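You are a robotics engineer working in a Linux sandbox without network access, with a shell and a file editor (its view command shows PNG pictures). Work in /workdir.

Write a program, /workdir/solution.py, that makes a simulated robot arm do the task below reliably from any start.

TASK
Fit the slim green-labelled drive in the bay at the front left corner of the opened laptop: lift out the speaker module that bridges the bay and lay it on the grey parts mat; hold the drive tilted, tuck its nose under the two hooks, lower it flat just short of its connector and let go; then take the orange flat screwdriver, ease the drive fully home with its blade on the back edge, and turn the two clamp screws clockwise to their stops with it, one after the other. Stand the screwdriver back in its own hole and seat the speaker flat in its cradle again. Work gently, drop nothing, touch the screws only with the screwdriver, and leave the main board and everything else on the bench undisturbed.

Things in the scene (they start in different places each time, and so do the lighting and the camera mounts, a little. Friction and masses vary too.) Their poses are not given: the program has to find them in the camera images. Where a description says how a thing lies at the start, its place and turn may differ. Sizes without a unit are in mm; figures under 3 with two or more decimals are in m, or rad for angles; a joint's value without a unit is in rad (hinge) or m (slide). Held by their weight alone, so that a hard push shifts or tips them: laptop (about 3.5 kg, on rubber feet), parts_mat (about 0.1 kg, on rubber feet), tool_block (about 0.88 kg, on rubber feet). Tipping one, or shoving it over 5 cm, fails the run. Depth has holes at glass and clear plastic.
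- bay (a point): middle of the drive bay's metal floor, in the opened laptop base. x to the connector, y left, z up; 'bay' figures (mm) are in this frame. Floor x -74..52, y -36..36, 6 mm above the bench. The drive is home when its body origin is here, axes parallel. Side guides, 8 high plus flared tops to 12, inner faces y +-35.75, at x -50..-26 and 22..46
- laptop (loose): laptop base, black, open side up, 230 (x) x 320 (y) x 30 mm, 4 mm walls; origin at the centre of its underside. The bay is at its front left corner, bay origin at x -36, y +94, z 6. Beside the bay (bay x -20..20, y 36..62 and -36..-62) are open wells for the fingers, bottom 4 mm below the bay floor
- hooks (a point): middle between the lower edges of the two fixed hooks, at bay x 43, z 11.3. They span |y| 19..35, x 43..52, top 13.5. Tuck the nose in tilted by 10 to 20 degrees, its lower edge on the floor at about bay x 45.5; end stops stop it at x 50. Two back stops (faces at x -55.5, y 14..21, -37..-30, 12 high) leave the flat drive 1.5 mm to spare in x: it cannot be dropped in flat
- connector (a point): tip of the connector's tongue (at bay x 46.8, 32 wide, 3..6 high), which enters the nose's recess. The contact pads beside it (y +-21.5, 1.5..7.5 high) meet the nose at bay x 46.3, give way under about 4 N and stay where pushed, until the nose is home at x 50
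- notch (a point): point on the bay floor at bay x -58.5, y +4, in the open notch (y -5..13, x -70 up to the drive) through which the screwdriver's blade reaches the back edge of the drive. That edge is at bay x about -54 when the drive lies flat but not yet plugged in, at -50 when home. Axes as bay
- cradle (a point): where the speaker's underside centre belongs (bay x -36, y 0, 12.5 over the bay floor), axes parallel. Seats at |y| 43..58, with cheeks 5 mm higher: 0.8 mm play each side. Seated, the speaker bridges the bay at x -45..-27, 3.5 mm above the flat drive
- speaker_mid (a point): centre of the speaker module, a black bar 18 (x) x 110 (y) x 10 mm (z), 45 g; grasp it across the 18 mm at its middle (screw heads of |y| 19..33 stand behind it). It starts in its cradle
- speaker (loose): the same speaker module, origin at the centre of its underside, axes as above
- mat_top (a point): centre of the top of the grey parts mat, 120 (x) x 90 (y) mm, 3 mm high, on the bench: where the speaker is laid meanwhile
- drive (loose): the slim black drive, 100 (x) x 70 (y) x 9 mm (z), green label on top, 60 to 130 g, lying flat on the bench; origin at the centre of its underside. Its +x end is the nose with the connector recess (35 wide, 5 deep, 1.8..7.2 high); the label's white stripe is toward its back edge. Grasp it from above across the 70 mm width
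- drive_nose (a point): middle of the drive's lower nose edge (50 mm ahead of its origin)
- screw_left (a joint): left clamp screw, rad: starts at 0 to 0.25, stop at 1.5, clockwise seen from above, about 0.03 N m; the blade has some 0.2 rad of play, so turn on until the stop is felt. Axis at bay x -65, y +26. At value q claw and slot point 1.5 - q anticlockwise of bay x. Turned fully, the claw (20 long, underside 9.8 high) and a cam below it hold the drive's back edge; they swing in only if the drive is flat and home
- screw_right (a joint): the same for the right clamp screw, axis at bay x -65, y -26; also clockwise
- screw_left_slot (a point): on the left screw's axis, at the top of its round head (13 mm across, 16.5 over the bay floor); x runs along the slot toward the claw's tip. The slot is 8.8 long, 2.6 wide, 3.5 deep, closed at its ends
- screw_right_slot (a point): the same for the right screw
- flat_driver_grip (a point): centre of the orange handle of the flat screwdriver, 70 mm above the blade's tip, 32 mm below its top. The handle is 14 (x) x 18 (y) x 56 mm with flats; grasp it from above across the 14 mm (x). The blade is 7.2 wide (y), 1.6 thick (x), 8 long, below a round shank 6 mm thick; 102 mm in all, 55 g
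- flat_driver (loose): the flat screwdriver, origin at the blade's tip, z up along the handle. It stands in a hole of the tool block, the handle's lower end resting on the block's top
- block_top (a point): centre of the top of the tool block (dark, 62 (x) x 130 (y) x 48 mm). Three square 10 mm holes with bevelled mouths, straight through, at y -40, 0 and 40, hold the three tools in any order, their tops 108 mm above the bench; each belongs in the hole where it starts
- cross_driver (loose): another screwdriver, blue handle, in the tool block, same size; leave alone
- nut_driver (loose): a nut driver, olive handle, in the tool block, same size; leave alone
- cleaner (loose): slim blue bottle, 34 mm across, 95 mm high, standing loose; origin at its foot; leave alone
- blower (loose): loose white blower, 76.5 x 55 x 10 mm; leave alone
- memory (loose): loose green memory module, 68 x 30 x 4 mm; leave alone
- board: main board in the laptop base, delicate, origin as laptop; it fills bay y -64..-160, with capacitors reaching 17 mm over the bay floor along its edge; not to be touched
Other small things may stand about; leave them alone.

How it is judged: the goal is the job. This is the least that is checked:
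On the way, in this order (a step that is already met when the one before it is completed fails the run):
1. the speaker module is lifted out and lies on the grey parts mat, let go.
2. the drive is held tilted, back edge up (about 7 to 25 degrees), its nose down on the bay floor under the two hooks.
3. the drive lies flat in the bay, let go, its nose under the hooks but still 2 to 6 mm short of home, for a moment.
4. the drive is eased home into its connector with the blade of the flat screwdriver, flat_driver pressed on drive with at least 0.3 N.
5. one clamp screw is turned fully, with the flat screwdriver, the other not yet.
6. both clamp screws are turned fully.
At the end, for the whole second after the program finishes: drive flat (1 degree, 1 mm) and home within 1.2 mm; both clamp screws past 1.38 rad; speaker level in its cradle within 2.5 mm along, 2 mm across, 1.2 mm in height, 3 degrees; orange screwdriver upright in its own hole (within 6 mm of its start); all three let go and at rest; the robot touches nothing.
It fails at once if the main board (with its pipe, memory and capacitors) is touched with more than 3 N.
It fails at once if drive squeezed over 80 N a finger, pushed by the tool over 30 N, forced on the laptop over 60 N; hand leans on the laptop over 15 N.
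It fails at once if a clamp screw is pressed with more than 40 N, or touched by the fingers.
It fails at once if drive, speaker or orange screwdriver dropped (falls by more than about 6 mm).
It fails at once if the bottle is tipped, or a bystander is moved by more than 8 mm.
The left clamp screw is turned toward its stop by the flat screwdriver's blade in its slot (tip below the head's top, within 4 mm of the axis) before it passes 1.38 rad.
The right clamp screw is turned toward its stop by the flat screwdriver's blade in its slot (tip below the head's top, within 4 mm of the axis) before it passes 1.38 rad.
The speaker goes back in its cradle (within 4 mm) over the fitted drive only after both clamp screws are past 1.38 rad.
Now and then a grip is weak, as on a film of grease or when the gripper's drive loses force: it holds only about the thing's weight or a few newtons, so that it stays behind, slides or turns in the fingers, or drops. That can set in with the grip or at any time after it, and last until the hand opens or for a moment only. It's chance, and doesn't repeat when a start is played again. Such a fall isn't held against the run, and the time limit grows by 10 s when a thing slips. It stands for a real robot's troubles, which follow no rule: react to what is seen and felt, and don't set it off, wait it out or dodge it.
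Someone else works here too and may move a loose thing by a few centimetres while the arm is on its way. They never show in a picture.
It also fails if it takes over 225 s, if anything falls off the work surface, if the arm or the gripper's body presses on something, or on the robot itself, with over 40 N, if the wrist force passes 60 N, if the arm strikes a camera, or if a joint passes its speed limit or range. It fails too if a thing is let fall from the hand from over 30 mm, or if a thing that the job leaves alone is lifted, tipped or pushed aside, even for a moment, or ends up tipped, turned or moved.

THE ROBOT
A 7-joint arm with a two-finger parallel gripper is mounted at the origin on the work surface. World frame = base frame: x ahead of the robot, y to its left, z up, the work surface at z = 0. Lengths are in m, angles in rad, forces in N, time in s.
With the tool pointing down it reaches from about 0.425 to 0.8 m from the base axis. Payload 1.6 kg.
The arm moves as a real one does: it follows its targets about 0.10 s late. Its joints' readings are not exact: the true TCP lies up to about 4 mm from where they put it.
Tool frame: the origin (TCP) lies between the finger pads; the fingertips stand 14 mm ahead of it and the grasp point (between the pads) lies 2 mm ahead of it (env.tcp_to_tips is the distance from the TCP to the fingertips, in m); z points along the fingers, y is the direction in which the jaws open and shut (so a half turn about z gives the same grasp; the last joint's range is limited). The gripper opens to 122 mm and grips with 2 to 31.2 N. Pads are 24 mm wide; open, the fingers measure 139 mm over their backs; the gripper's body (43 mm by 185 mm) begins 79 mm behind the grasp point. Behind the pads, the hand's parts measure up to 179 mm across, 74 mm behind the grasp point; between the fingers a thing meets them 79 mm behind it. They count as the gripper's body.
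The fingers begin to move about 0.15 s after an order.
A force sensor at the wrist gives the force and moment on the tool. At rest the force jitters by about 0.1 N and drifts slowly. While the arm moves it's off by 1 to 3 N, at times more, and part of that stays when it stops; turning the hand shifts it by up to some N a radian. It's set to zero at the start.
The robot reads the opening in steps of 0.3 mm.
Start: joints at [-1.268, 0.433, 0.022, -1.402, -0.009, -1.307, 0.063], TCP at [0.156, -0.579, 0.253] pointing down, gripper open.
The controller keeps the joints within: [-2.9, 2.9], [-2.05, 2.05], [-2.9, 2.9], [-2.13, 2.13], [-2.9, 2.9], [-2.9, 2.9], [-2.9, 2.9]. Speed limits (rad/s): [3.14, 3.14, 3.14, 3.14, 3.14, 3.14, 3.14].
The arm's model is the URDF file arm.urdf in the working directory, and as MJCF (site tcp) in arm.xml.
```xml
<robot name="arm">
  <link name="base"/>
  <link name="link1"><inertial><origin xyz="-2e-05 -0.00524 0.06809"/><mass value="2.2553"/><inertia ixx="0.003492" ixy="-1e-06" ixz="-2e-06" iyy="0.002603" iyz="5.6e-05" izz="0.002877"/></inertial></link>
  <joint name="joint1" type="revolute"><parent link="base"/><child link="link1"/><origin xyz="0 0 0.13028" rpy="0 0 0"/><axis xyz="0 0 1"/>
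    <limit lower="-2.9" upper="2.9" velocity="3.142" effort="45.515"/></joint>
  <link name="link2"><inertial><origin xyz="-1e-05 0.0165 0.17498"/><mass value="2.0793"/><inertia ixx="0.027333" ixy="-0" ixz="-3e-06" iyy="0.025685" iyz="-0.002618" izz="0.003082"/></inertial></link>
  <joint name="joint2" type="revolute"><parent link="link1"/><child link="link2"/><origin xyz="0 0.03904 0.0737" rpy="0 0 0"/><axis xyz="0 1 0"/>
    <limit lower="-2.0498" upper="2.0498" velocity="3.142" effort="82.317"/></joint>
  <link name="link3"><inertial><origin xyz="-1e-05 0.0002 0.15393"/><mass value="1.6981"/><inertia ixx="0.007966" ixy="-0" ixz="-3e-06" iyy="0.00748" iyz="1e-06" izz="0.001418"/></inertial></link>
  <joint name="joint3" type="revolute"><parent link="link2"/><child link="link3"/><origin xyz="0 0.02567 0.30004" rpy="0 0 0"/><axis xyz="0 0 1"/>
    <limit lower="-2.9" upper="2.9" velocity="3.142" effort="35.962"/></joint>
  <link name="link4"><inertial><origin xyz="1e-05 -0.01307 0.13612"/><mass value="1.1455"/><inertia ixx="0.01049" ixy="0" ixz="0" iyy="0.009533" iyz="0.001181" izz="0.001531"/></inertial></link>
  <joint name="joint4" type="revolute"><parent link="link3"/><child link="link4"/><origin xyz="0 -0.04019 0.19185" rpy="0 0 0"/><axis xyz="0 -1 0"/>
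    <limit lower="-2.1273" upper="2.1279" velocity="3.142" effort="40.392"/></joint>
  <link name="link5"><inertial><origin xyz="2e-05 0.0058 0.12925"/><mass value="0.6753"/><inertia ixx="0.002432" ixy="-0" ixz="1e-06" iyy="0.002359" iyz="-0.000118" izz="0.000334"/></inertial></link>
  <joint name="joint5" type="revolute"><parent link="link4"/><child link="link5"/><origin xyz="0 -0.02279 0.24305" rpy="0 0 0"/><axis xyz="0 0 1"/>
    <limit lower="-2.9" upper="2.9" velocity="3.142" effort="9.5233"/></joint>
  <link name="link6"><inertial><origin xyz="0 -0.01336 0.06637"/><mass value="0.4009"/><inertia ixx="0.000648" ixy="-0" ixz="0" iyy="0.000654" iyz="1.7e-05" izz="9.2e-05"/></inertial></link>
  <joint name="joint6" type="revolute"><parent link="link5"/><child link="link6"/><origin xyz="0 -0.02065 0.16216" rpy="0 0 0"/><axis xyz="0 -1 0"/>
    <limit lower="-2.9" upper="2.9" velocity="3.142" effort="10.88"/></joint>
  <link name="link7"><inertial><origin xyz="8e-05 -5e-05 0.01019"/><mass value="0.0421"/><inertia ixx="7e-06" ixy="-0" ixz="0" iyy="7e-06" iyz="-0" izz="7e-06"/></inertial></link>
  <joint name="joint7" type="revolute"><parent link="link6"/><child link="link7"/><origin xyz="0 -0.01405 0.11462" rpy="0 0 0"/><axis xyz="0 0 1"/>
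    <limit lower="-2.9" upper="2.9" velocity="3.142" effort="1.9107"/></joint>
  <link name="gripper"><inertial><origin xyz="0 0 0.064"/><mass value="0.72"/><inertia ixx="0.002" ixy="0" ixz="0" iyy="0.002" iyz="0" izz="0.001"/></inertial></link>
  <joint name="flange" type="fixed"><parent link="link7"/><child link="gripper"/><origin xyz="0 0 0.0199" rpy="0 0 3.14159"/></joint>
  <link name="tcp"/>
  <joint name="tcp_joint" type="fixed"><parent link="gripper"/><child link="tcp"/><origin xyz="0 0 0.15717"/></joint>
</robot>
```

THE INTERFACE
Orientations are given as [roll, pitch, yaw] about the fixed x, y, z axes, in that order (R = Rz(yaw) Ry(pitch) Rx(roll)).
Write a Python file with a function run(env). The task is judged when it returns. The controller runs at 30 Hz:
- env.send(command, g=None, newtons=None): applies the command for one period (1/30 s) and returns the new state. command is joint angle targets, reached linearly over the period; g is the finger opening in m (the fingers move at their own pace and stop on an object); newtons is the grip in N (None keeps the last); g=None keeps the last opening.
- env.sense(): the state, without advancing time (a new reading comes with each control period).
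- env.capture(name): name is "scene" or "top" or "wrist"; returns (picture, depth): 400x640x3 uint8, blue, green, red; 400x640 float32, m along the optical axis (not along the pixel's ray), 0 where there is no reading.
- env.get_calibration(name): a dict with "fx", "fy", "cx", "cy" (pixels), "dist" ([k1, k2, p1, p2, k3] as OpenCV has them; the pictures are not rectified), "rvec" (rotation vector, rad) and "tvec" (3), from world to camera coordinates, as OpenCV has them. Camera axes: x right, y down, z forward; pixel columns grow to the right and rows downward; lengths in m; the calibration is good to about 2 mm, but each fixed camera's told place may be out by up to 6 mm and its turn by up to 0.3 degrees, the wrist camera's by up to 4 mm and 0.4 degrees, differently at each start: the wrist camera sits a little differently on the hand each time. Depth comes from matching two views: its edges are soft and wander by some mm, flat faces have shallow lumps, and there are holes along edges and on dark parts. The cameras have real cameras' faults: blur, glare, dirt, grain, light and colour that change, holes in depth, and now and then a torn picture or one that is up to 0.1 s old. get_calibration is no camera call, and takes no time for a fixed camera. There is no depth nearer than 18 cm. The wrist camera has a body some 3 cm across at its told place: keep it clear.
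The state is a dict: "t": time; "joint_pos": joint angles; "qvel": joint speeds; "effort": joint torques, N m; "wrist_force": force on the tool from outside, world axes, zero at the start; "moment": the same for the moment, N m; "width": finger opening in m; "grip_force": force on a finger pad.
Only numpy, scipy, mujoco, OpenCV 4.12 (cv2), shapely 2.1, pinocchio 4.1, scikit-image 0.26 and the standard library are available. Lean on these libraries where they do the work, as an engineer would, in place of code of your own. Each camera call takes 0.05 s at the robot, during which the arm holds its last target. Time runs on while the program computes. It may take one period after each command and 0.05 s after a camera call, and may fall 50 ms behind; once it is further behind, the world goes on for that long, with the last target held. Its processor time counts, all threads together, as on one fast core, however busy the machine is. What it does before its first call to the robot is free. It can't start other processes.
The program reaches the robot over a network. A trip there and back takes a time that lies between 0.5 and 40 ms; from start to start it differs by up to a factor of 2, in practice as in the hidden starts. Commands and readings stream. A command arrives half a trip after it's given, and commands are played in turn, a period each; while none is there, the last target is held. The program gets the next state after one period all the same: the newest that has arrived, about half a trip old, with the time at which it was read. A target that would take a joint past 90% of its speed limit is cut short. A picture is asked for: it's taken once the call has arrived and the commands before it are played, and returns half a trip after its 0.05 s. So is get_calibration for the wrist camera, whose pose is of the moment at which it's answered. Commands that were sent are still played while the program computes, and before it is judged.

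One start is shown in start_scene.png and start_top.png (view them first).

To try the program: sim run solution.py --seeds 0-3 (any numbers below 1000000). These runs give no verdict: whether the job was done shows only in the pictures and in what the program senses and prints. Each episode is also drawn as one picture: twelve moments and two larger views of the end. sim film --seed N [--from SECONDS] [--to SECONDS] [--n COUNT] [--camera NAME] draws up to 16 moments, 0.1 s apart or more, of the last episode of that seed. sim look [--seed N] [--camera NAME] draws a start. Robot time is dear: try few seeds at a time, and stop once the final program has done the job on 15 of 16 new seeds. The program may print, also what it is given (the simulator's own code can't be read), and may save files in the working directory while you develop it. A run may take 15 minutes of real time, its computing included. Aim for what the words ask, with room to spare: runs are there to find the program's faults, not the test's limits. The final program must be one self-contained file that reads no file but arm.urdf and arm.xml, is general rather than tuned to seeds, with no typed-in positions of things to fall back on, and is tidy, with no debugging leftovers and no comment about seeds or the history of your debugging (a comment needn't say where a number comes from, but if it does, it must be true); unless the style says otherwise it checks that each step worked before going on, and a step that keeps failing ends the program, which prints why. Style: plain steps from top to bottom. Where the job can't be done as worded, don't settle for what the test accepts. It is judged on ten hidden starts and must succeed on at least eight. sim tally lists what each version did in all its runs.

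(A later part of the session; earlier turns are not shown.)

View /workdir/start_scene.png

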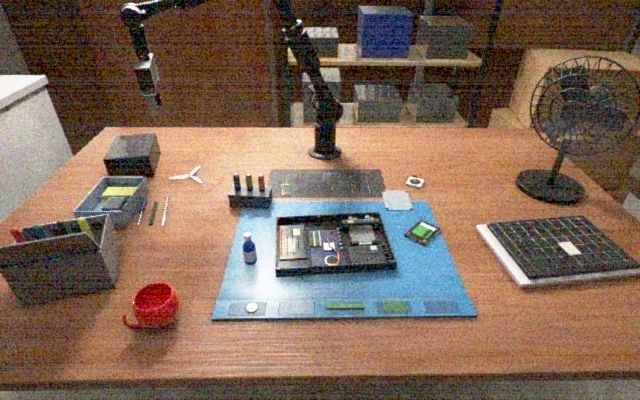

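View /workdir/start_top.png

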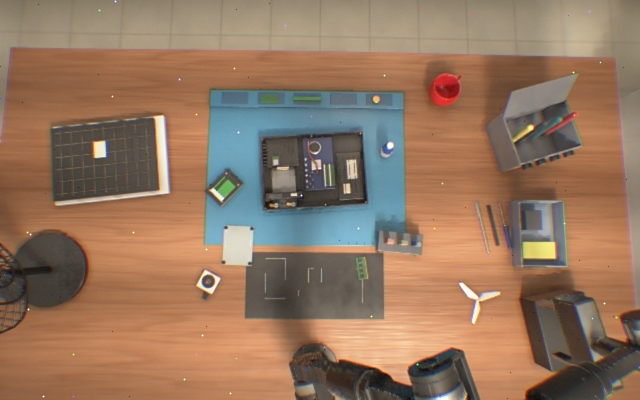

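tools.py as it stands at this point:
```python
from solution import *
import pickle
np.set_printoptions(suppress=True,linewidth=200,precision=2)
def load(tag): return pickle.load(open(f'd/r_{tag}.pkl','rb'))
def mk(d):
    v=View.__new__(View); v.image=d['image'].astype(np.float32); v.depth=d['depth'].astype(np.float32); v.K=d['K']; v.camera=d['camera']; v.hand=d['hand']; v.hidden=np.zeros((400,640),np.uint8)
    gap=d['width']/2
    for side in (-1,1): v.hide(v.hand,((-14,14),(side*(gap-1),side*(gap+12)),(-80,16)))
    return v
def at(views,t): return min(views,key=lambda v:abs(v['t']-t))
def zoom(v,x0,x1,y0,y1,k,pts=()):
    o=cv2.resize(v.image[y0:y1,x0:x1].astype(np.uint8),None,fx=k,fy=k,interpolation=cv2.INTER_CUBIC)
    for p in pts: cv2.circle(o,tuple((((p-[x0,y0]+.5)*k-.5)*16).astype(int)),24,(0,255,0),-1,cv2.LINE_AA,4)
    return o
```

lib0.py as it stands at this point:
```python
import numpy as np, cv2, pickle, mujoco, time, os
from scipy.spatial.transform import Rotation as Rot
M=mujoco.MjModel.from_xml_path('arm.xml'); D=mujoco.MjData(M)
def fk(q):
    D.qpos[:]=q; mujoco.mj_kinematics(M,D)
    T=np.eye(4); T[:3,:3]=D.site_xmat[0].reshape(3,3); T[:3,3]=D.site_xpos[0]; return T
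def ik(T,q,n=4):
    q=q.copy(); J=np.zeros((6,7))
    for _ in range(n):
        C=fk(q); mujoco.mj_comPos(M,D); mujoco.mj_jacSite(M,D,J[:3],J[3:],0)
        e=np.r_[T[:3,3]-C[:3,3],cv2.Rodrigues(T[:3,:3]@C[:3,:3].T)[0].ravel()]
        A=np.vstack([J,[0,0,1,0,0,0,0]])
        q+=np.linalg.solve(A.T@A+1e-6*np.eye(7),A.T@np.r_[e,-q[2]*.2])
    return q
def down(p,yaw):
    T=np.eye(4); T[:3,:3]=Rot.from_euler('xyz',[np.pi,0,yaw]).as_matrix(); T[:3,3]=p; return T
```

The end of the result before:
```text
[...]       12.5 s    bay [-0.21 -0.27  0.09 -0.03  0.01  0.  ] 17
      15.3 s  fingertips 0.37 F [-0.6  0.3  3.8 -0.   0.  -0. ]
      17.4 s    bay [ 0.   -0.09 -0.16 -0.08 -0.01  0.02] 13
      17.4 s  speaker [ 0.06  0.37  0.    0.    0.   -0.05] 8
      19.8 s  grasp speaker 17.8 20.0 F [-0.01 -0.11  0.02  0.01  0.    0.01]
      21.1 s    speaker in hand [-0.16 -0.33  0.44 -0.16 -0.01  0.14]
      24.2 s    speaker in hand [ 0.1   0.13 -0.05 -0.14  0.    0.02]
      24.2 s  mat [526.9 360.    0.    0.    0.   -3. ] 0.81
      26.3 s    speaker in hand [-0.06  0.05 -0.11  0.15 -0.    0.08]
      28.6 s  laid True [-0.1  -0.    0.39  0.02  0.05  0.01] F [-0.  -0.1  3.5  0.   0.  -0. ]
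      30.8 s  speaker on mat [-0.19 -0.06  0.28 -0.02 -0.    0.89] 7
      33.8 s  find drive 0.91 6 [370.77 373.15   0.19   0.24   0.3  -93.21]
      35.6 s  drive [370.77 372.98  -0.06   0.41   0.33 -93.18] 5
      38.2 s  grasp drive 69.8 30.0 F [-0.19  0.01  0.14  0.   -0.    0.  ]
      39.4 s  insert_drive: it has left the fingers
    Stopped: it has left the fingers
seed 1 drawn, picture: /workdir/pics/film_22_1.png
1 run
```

```bash
cd /workdir; cat > lg.py <<'E'
from tools import *; import sys
from lib0 import fk
log,V,fin=load(sys.argv[1]); a,b=float(sys.argv[2]),float(sys.argv[3]); k=int(sys.argv[4]) if len(sys.argv)>4 else 1
for q,s,g in log[::k]:
    if a<=s['t']<=b: H=fk(s['joint_pos']); print('%.2f'%s['t'],H[:3,3]*1e3,'%.1f'%heading(H),'w %.1f %.1f'%(s['width']*1e3,s['grip_force']),s['wrist_force'],s['moment'])
E
python3 lg.py 0.4968 37.5 40; sim film --seed 1 --from 38 --to 40.7 --n 8 --camera wrist
```

```text
37.51 [370.78 372.73  15.41] -93.2 w 85.9 0.0 [-0.26 -0.53  1.08] [-0.02  0.01  0.  ]
37.54 [370.79 372.72  15.29] -93.2 w 85.9 0.0 [-0.44 -0.4   0.81] [-0.01  0.01  0.01]
37.58 [370.81 372.73  15.24] -93.2 w 85.9 0.0 [-0.44 -0.52  0.84] [-0.01  0.01 -0.02]
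37.61 [370.82 372.77  15.24] -93.2 w 85.9 0.0 [-0.42 -0.23  0.96] [-0.01  0.   -0.  ]
37.64 [370.82 372.79  15.24] -93.2 w 85.9 0.0 [-0.34 -0.41  0.92] [-0.01  0.01 -0.01]
37.67 [370.82 372.78  15.23] -93.2 w 85.9 0.0 [-0.46 -0.35  0.93] [-0.02  0.01 -0.  ]
37.71 [370.84 372.77  15.23] -93.2 w 85.9 0.0 [-0.68 -0.41  0.84] [-0.01  0.02 -0.01]
37.74 [370.84 372.77  15.23] -93.2 w 85.9 0.0 [-0.5  -0.53  0.9 ] [-0.02  0.01 -0.01]
37.77 [370.83 372.78  15.24] -93.2 w 85.9 0.0 [-0.44 -0.39  0.86] [-0.01  0.01 -0.  ]
37.81 [370.83 372.78  15.23] -93.2 w 85.9 0.0 [-0.42 -0.36  1.08] [-0.01  0.02 -0.01]
37.84 [370.83 372.77  15.23] -93.2 w 85.9 0.0 [-0.46 -0.5   1.01] [-0.02  0.01 -0.01]
37.88 [370.84 372.77  15.23] -93.2 w 85.9 0.0 [-0.64 -0.58  0.86] [-0.02  0.01 -0.  ]
37.91 [370.84 372.77  15.24] -93.2 w 85.9 0.0 [-0.47 -0.36  0.98] [-0.02  0.   -0.01]
37.94 [370.83 372.79  15.24] -93.2 w 82.7 0.0 [-0.65 -0.34  1.02] [-0.02 -0.   -0.01]
37.98 [370.82 372.78  15.23] -93.2 w 78.2 0.0 [-0.53 -0.27  0.97] [-0.01  0.01 -0.  ]
38.01 [370.82 372.77  15.23] -93.2 w 72.6 0.0 [-0.46 -0.43  0.82] [-0.01  0.   -0.01]
38.04 [370.85 372.78  15.24] -93.2 w 69.8 30.0 [-0.73 -0.38  0.89] [-0.01 -0.   -0.01]
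38.08 [370.85 372.78  15.23] -93.2 w 69.8 30.0 [-0.52 -0.39  0.95] [-0.02 -0.   -0.  ]
38.11 [370.84 372.78  15.23] -93.2 w 69.8 30.0 [-0.57 -0.36  0.91] [-0.02  0.01 -0.01]
38.14 [370.84 372.78  15.24] -93.2 w 69.8 30.0 [-0.56 -0.44  1.  ] [-0.01  0.    0.  ]
38.17 [370.84 372.78  15.24] -93.2 w 69.8 30.0 [-0.71 -0.38  1.11] [-0.02  0.01 -0.01]
38.21 [370.84 372.78  15.23] -93.2 w 69.8 30.0 [-0.47 -0.48  0.99] [-0.01  0.   -0.02]
38.24 [370.84 372.79  15.24] -93.2 w 69.8 30.0 [-0.48 -0.41  0.82] [-0.01  0.01 -0.02]
38.27 [370.84 372.78  15.24] -93.2 w 69.8 30.0 [-0.33 -0.38  0.93] [-0.01 -0.   -0.  ]
38.31 [370.85 372.78  15.24] -93.2 w 69.8 30.0 [-0.35 -0.59  0.71] [-0.02 -0.   -0.01]
38.34 [370.79 372.78  15.3 ] -93.2 w 69.8 30.0 [-0.49 -0.44  0.04] [-0.01  0.01 -0.  ]
38.38 [370.73 372.72  15.6 ] -93.2 w 69.8 30.0 [-0.39 -0.67  0.66] [-0.03  0.02 -0.  ]
38.41 [370.76 372.75  15.91] -93.2 w 69.8 30.0 [-0.46 -0.36  0.56] [-0.01  0.01 -0.01]
38.44 [370.81 372.77  15.92] -93.2 w 69.8 30.0 [-0.51 -0.18  0.47] [-0.02 -0.01 -0.01]
38.48 [370.77 372.71  15.73] -93.2 w 69.8 30.0 [-0.3  -0.55  0.04] [-0.01 -0.01  0.01]
38.51 [370.65 372.61  15.73] -93.2 w 69.8 30.0 [-0.41 -0.65 -0.08] [-0.02  0.01 -0.  ]
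38.54 [370.6  372.57  15.9 ] -93.2 w 69.8 30.0 [-0.1  -0.32  0.27] [-0.01  0.   -0.01]
38.58 [370.57 372.56  16.06] -93.2 w 69.8 30.0 [-0.22 -0.21  0.08] [-0.   -0.   -0.01]
38.61 [370.46 372.42  16.39] -93.2 w 69.8 30.0 [-0.36 -0.5  -0.28] [-0.01  0.01 -0.  ]
38.64 [370.34 372.26  16.98] -93.2 w 69.8 30.0 [-0.26 -0.2  -0.  ] [-0.02  0.01 -0.  ]
38.67 [370.31 372.24  17.73] -93.2 w 69.8 30.0 [-0.4  -0.34  0.17] [-0.03  0.01 -0.  ]
38.71 [370.4  372.34  18.51] -93.2 w 69.8 30.0 [-0.79 -0.34  0.64] [-0.02 -0.01 -0.01]
38.74 [370.53 372.52  19.31] -93.2 w 69.8 30.0 [-0.74 -0.52  0.8 ] [-0.01  0.   -0.02]
38.77 [370.64 372.63  20.09] -93.2 w 69.8 30.0 [-0.54 -0.2   0.87] [-0.01 -0.   -0.  ]
38.81 [370.71 372.7   20.86] -93.2 w 69.8 30.0 [ 0.02 -0.49  0.8 ] [-0.01  0.   -0.01]
38.84 [370.74 372.74  21.58] -93.2 w 69.8 30.0 [-0.75 -0.79  0.22] [-0.02  0.    0.  ]
38.88 [370.77 372.78  22.28] -93.2 w 69.8 16.8 [-0.55 -0.8   0.04] [-0.01  0.   -0.01]
38.91 [370.8  372.82  22.94] -93.2 w 69.8 8.5 [-0.8 -0.4  0.1] [-0.02  0.01 -0.  ]
38.94 [370.85 372.86  23.51] -93.2 w 69.8 7.2 [-0.94 -0.09  0.28] [-0.02  0.01 -0.01]
38.98 [370.89 372.91  23.99] -93.2 w 69.8 7.0 [-0.91 -0.36  0.46] [-0.01  0.01 -0.  ]
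39.01 [370.91 372.93  24.3 ] -93.2 w 69.8 6.9 [-0.78 -0.23  0.51] [-0.02  0.   -0.01]
39.04 [370.91 372.94  24.48] -93.2 w 69.8 6.9 [-0.43 -0.19  0.48] [-0.02 -0.   -0.  ]
39.08 [370.89 372.92  24.53] -93.2 w 69.8 6.9 [-0.63 -0.49  0.52] [-0.02  0.01 -0.01]
39.11 [370.85 372.89  24.52] -93.2 w 69.8 6.9 [-0.5  -0.33  0.49] [-0.02  0.01 -0.  ]
39.14 [370.83 372.85  24.49] -93.2 w 69.8 6.9 [-0.76 -0.44  0.39] [-0.02  0.   -0.01]
39.17 [370.83 372.85  24.51] -93.2 w 69.8 6.9 [-0.51 -0.36  0.55] [-0.02  0.01 -0.01]
39.21 [370.86 372.87  24.53] -93.2 w 69.8 6.9 [-0.59 -0.26  0.48] [-0.01  0.01 -0.01]
39.24 [370.84 372.89  24.52] -93.2 w 69.5 6.8 [-0.67 -0.22  0.53] [-0.01  0.   -0.01]
39.44 [371.35 373.13  24.74] -93.1 w 6.3 0.0 [-0.6  -0.39  1.04] [-0.02  0.   -0.01]
picture: /workdir/pics/part_0_1.png
```

```bash
cd /workdir; cat > a3.py <<'E'
from tools import *
log,V,fin=load('0.4968'); out=[]
for t,marks,T in ((33.8,DRIVE_MARKS,pose(370.77,373.15,0.19,0.24,0.3,-93.21)),(35.6,DRIVE_MARKS,pose(370.77,372.98,-0.06,0.41,0.33,-93.18)),(30.8,SPEAKER_MARKS,pose(526.9,360,3.2,yaw=87.9))):
    v=mk(at(V,t)); pts=[]
    for m in marks:
        s=v.spot(m,T,3); pts+=list(v.project(T,m[0]))
        print(None if s is None else (s[1]-v.project(T,s[0]),s[2].ravel()))
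    print(); out.append(zoom(v,220,420,110,350,3,pts))
cv2.imwrite('pics/m.png',np.hstack(out))
E
python3 a3.py
```

View /workdir/pics/m.png

```text
(array([-0.92, -0.06]), array([ 0.63, -0.17,  0.  ,  0.89]))
(array([ 1.43, -0.08]), array([0.64, 0.28, 0.  , 0.81]))
(array([-0.73, -0.06]), array([0.99, 0.02, 0.  , 0.99]))
(array([ 0.9, -0.1]), array([ 0.98, -0.02,  0.  ,  0.98]))
(array([0.02, 0.17]), array([ 0.88, -0.  ,  0.  ,  0.86]))
(array([-0.08,  0.06]), array([ 0.9 , -0.04,  0.  ,  0.79]))
(array([ 3.  , -0.04]), array([0.07, 1.06, 0.  , 0.71]))
(array([0.08, 0.85]), array([ 1.3 , -0.06,  0.  ,  0.04]))
(array([-0.14, -3.12]), array([ 1.3 , -0.06,  0.  ,  0.04]))

(array([-1.21, -0.07]), array([ 0.61, -0.23,  0.  ,  0.84]))
(array([1.49, 0.01]), array([0.63, 0.25, 0.  , 0.85]))
(array([-0.79, -0.02]), array([0.98, 0.03, 0.  , 0.99]))
(array([ 1.03, -0.  ]), array([ 0.98, -0.02,  0.  ,  0.99]))
(array([ 0.02, -0.06]), array([0.95, 0.02, 0.  , 0.95]))
(array([-0.15,  0.04]), array([ 0.78, -0.02,  0.  ,  0.78]))
(array([0. , 0.1]), array([0.04, 0.01, 0.  , 1.25]))
(array([-0.04,  0.79]), array([1.3 , 0.03, 0.  , 0.04]))
(array([ 0.13, -3.16]), array([1.28, 0.03, 0.  , 0.04]))

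(array([ 0.3 , -0.15]), array([0.98, 0.01, 0.  , 1.04]))
(array([-0.09,  1.34]), array([0.59, 0.18, 0.  , 0.45]))
(array([-0.  , -0.06]), array([0.04, 0.36, 0.  , 0.85]))
(array([-1.  , -0.01]), array([0.04, 0.51, 0.  , 0.99]))
(array([-2.  , -0.06]), array([0.04, 0.52, 0.  , 1.  ]))
(array([-1.  , -0.14]), array([0.04, 0.47, 0.  , 0.96]))
(array([-2.  , -0.01]), array([0.04, 0.44, 0.  , 0.93]))
(array([-2.  , -0.07]), array([0.04, 0.47, 0.  , 0.96]))
```

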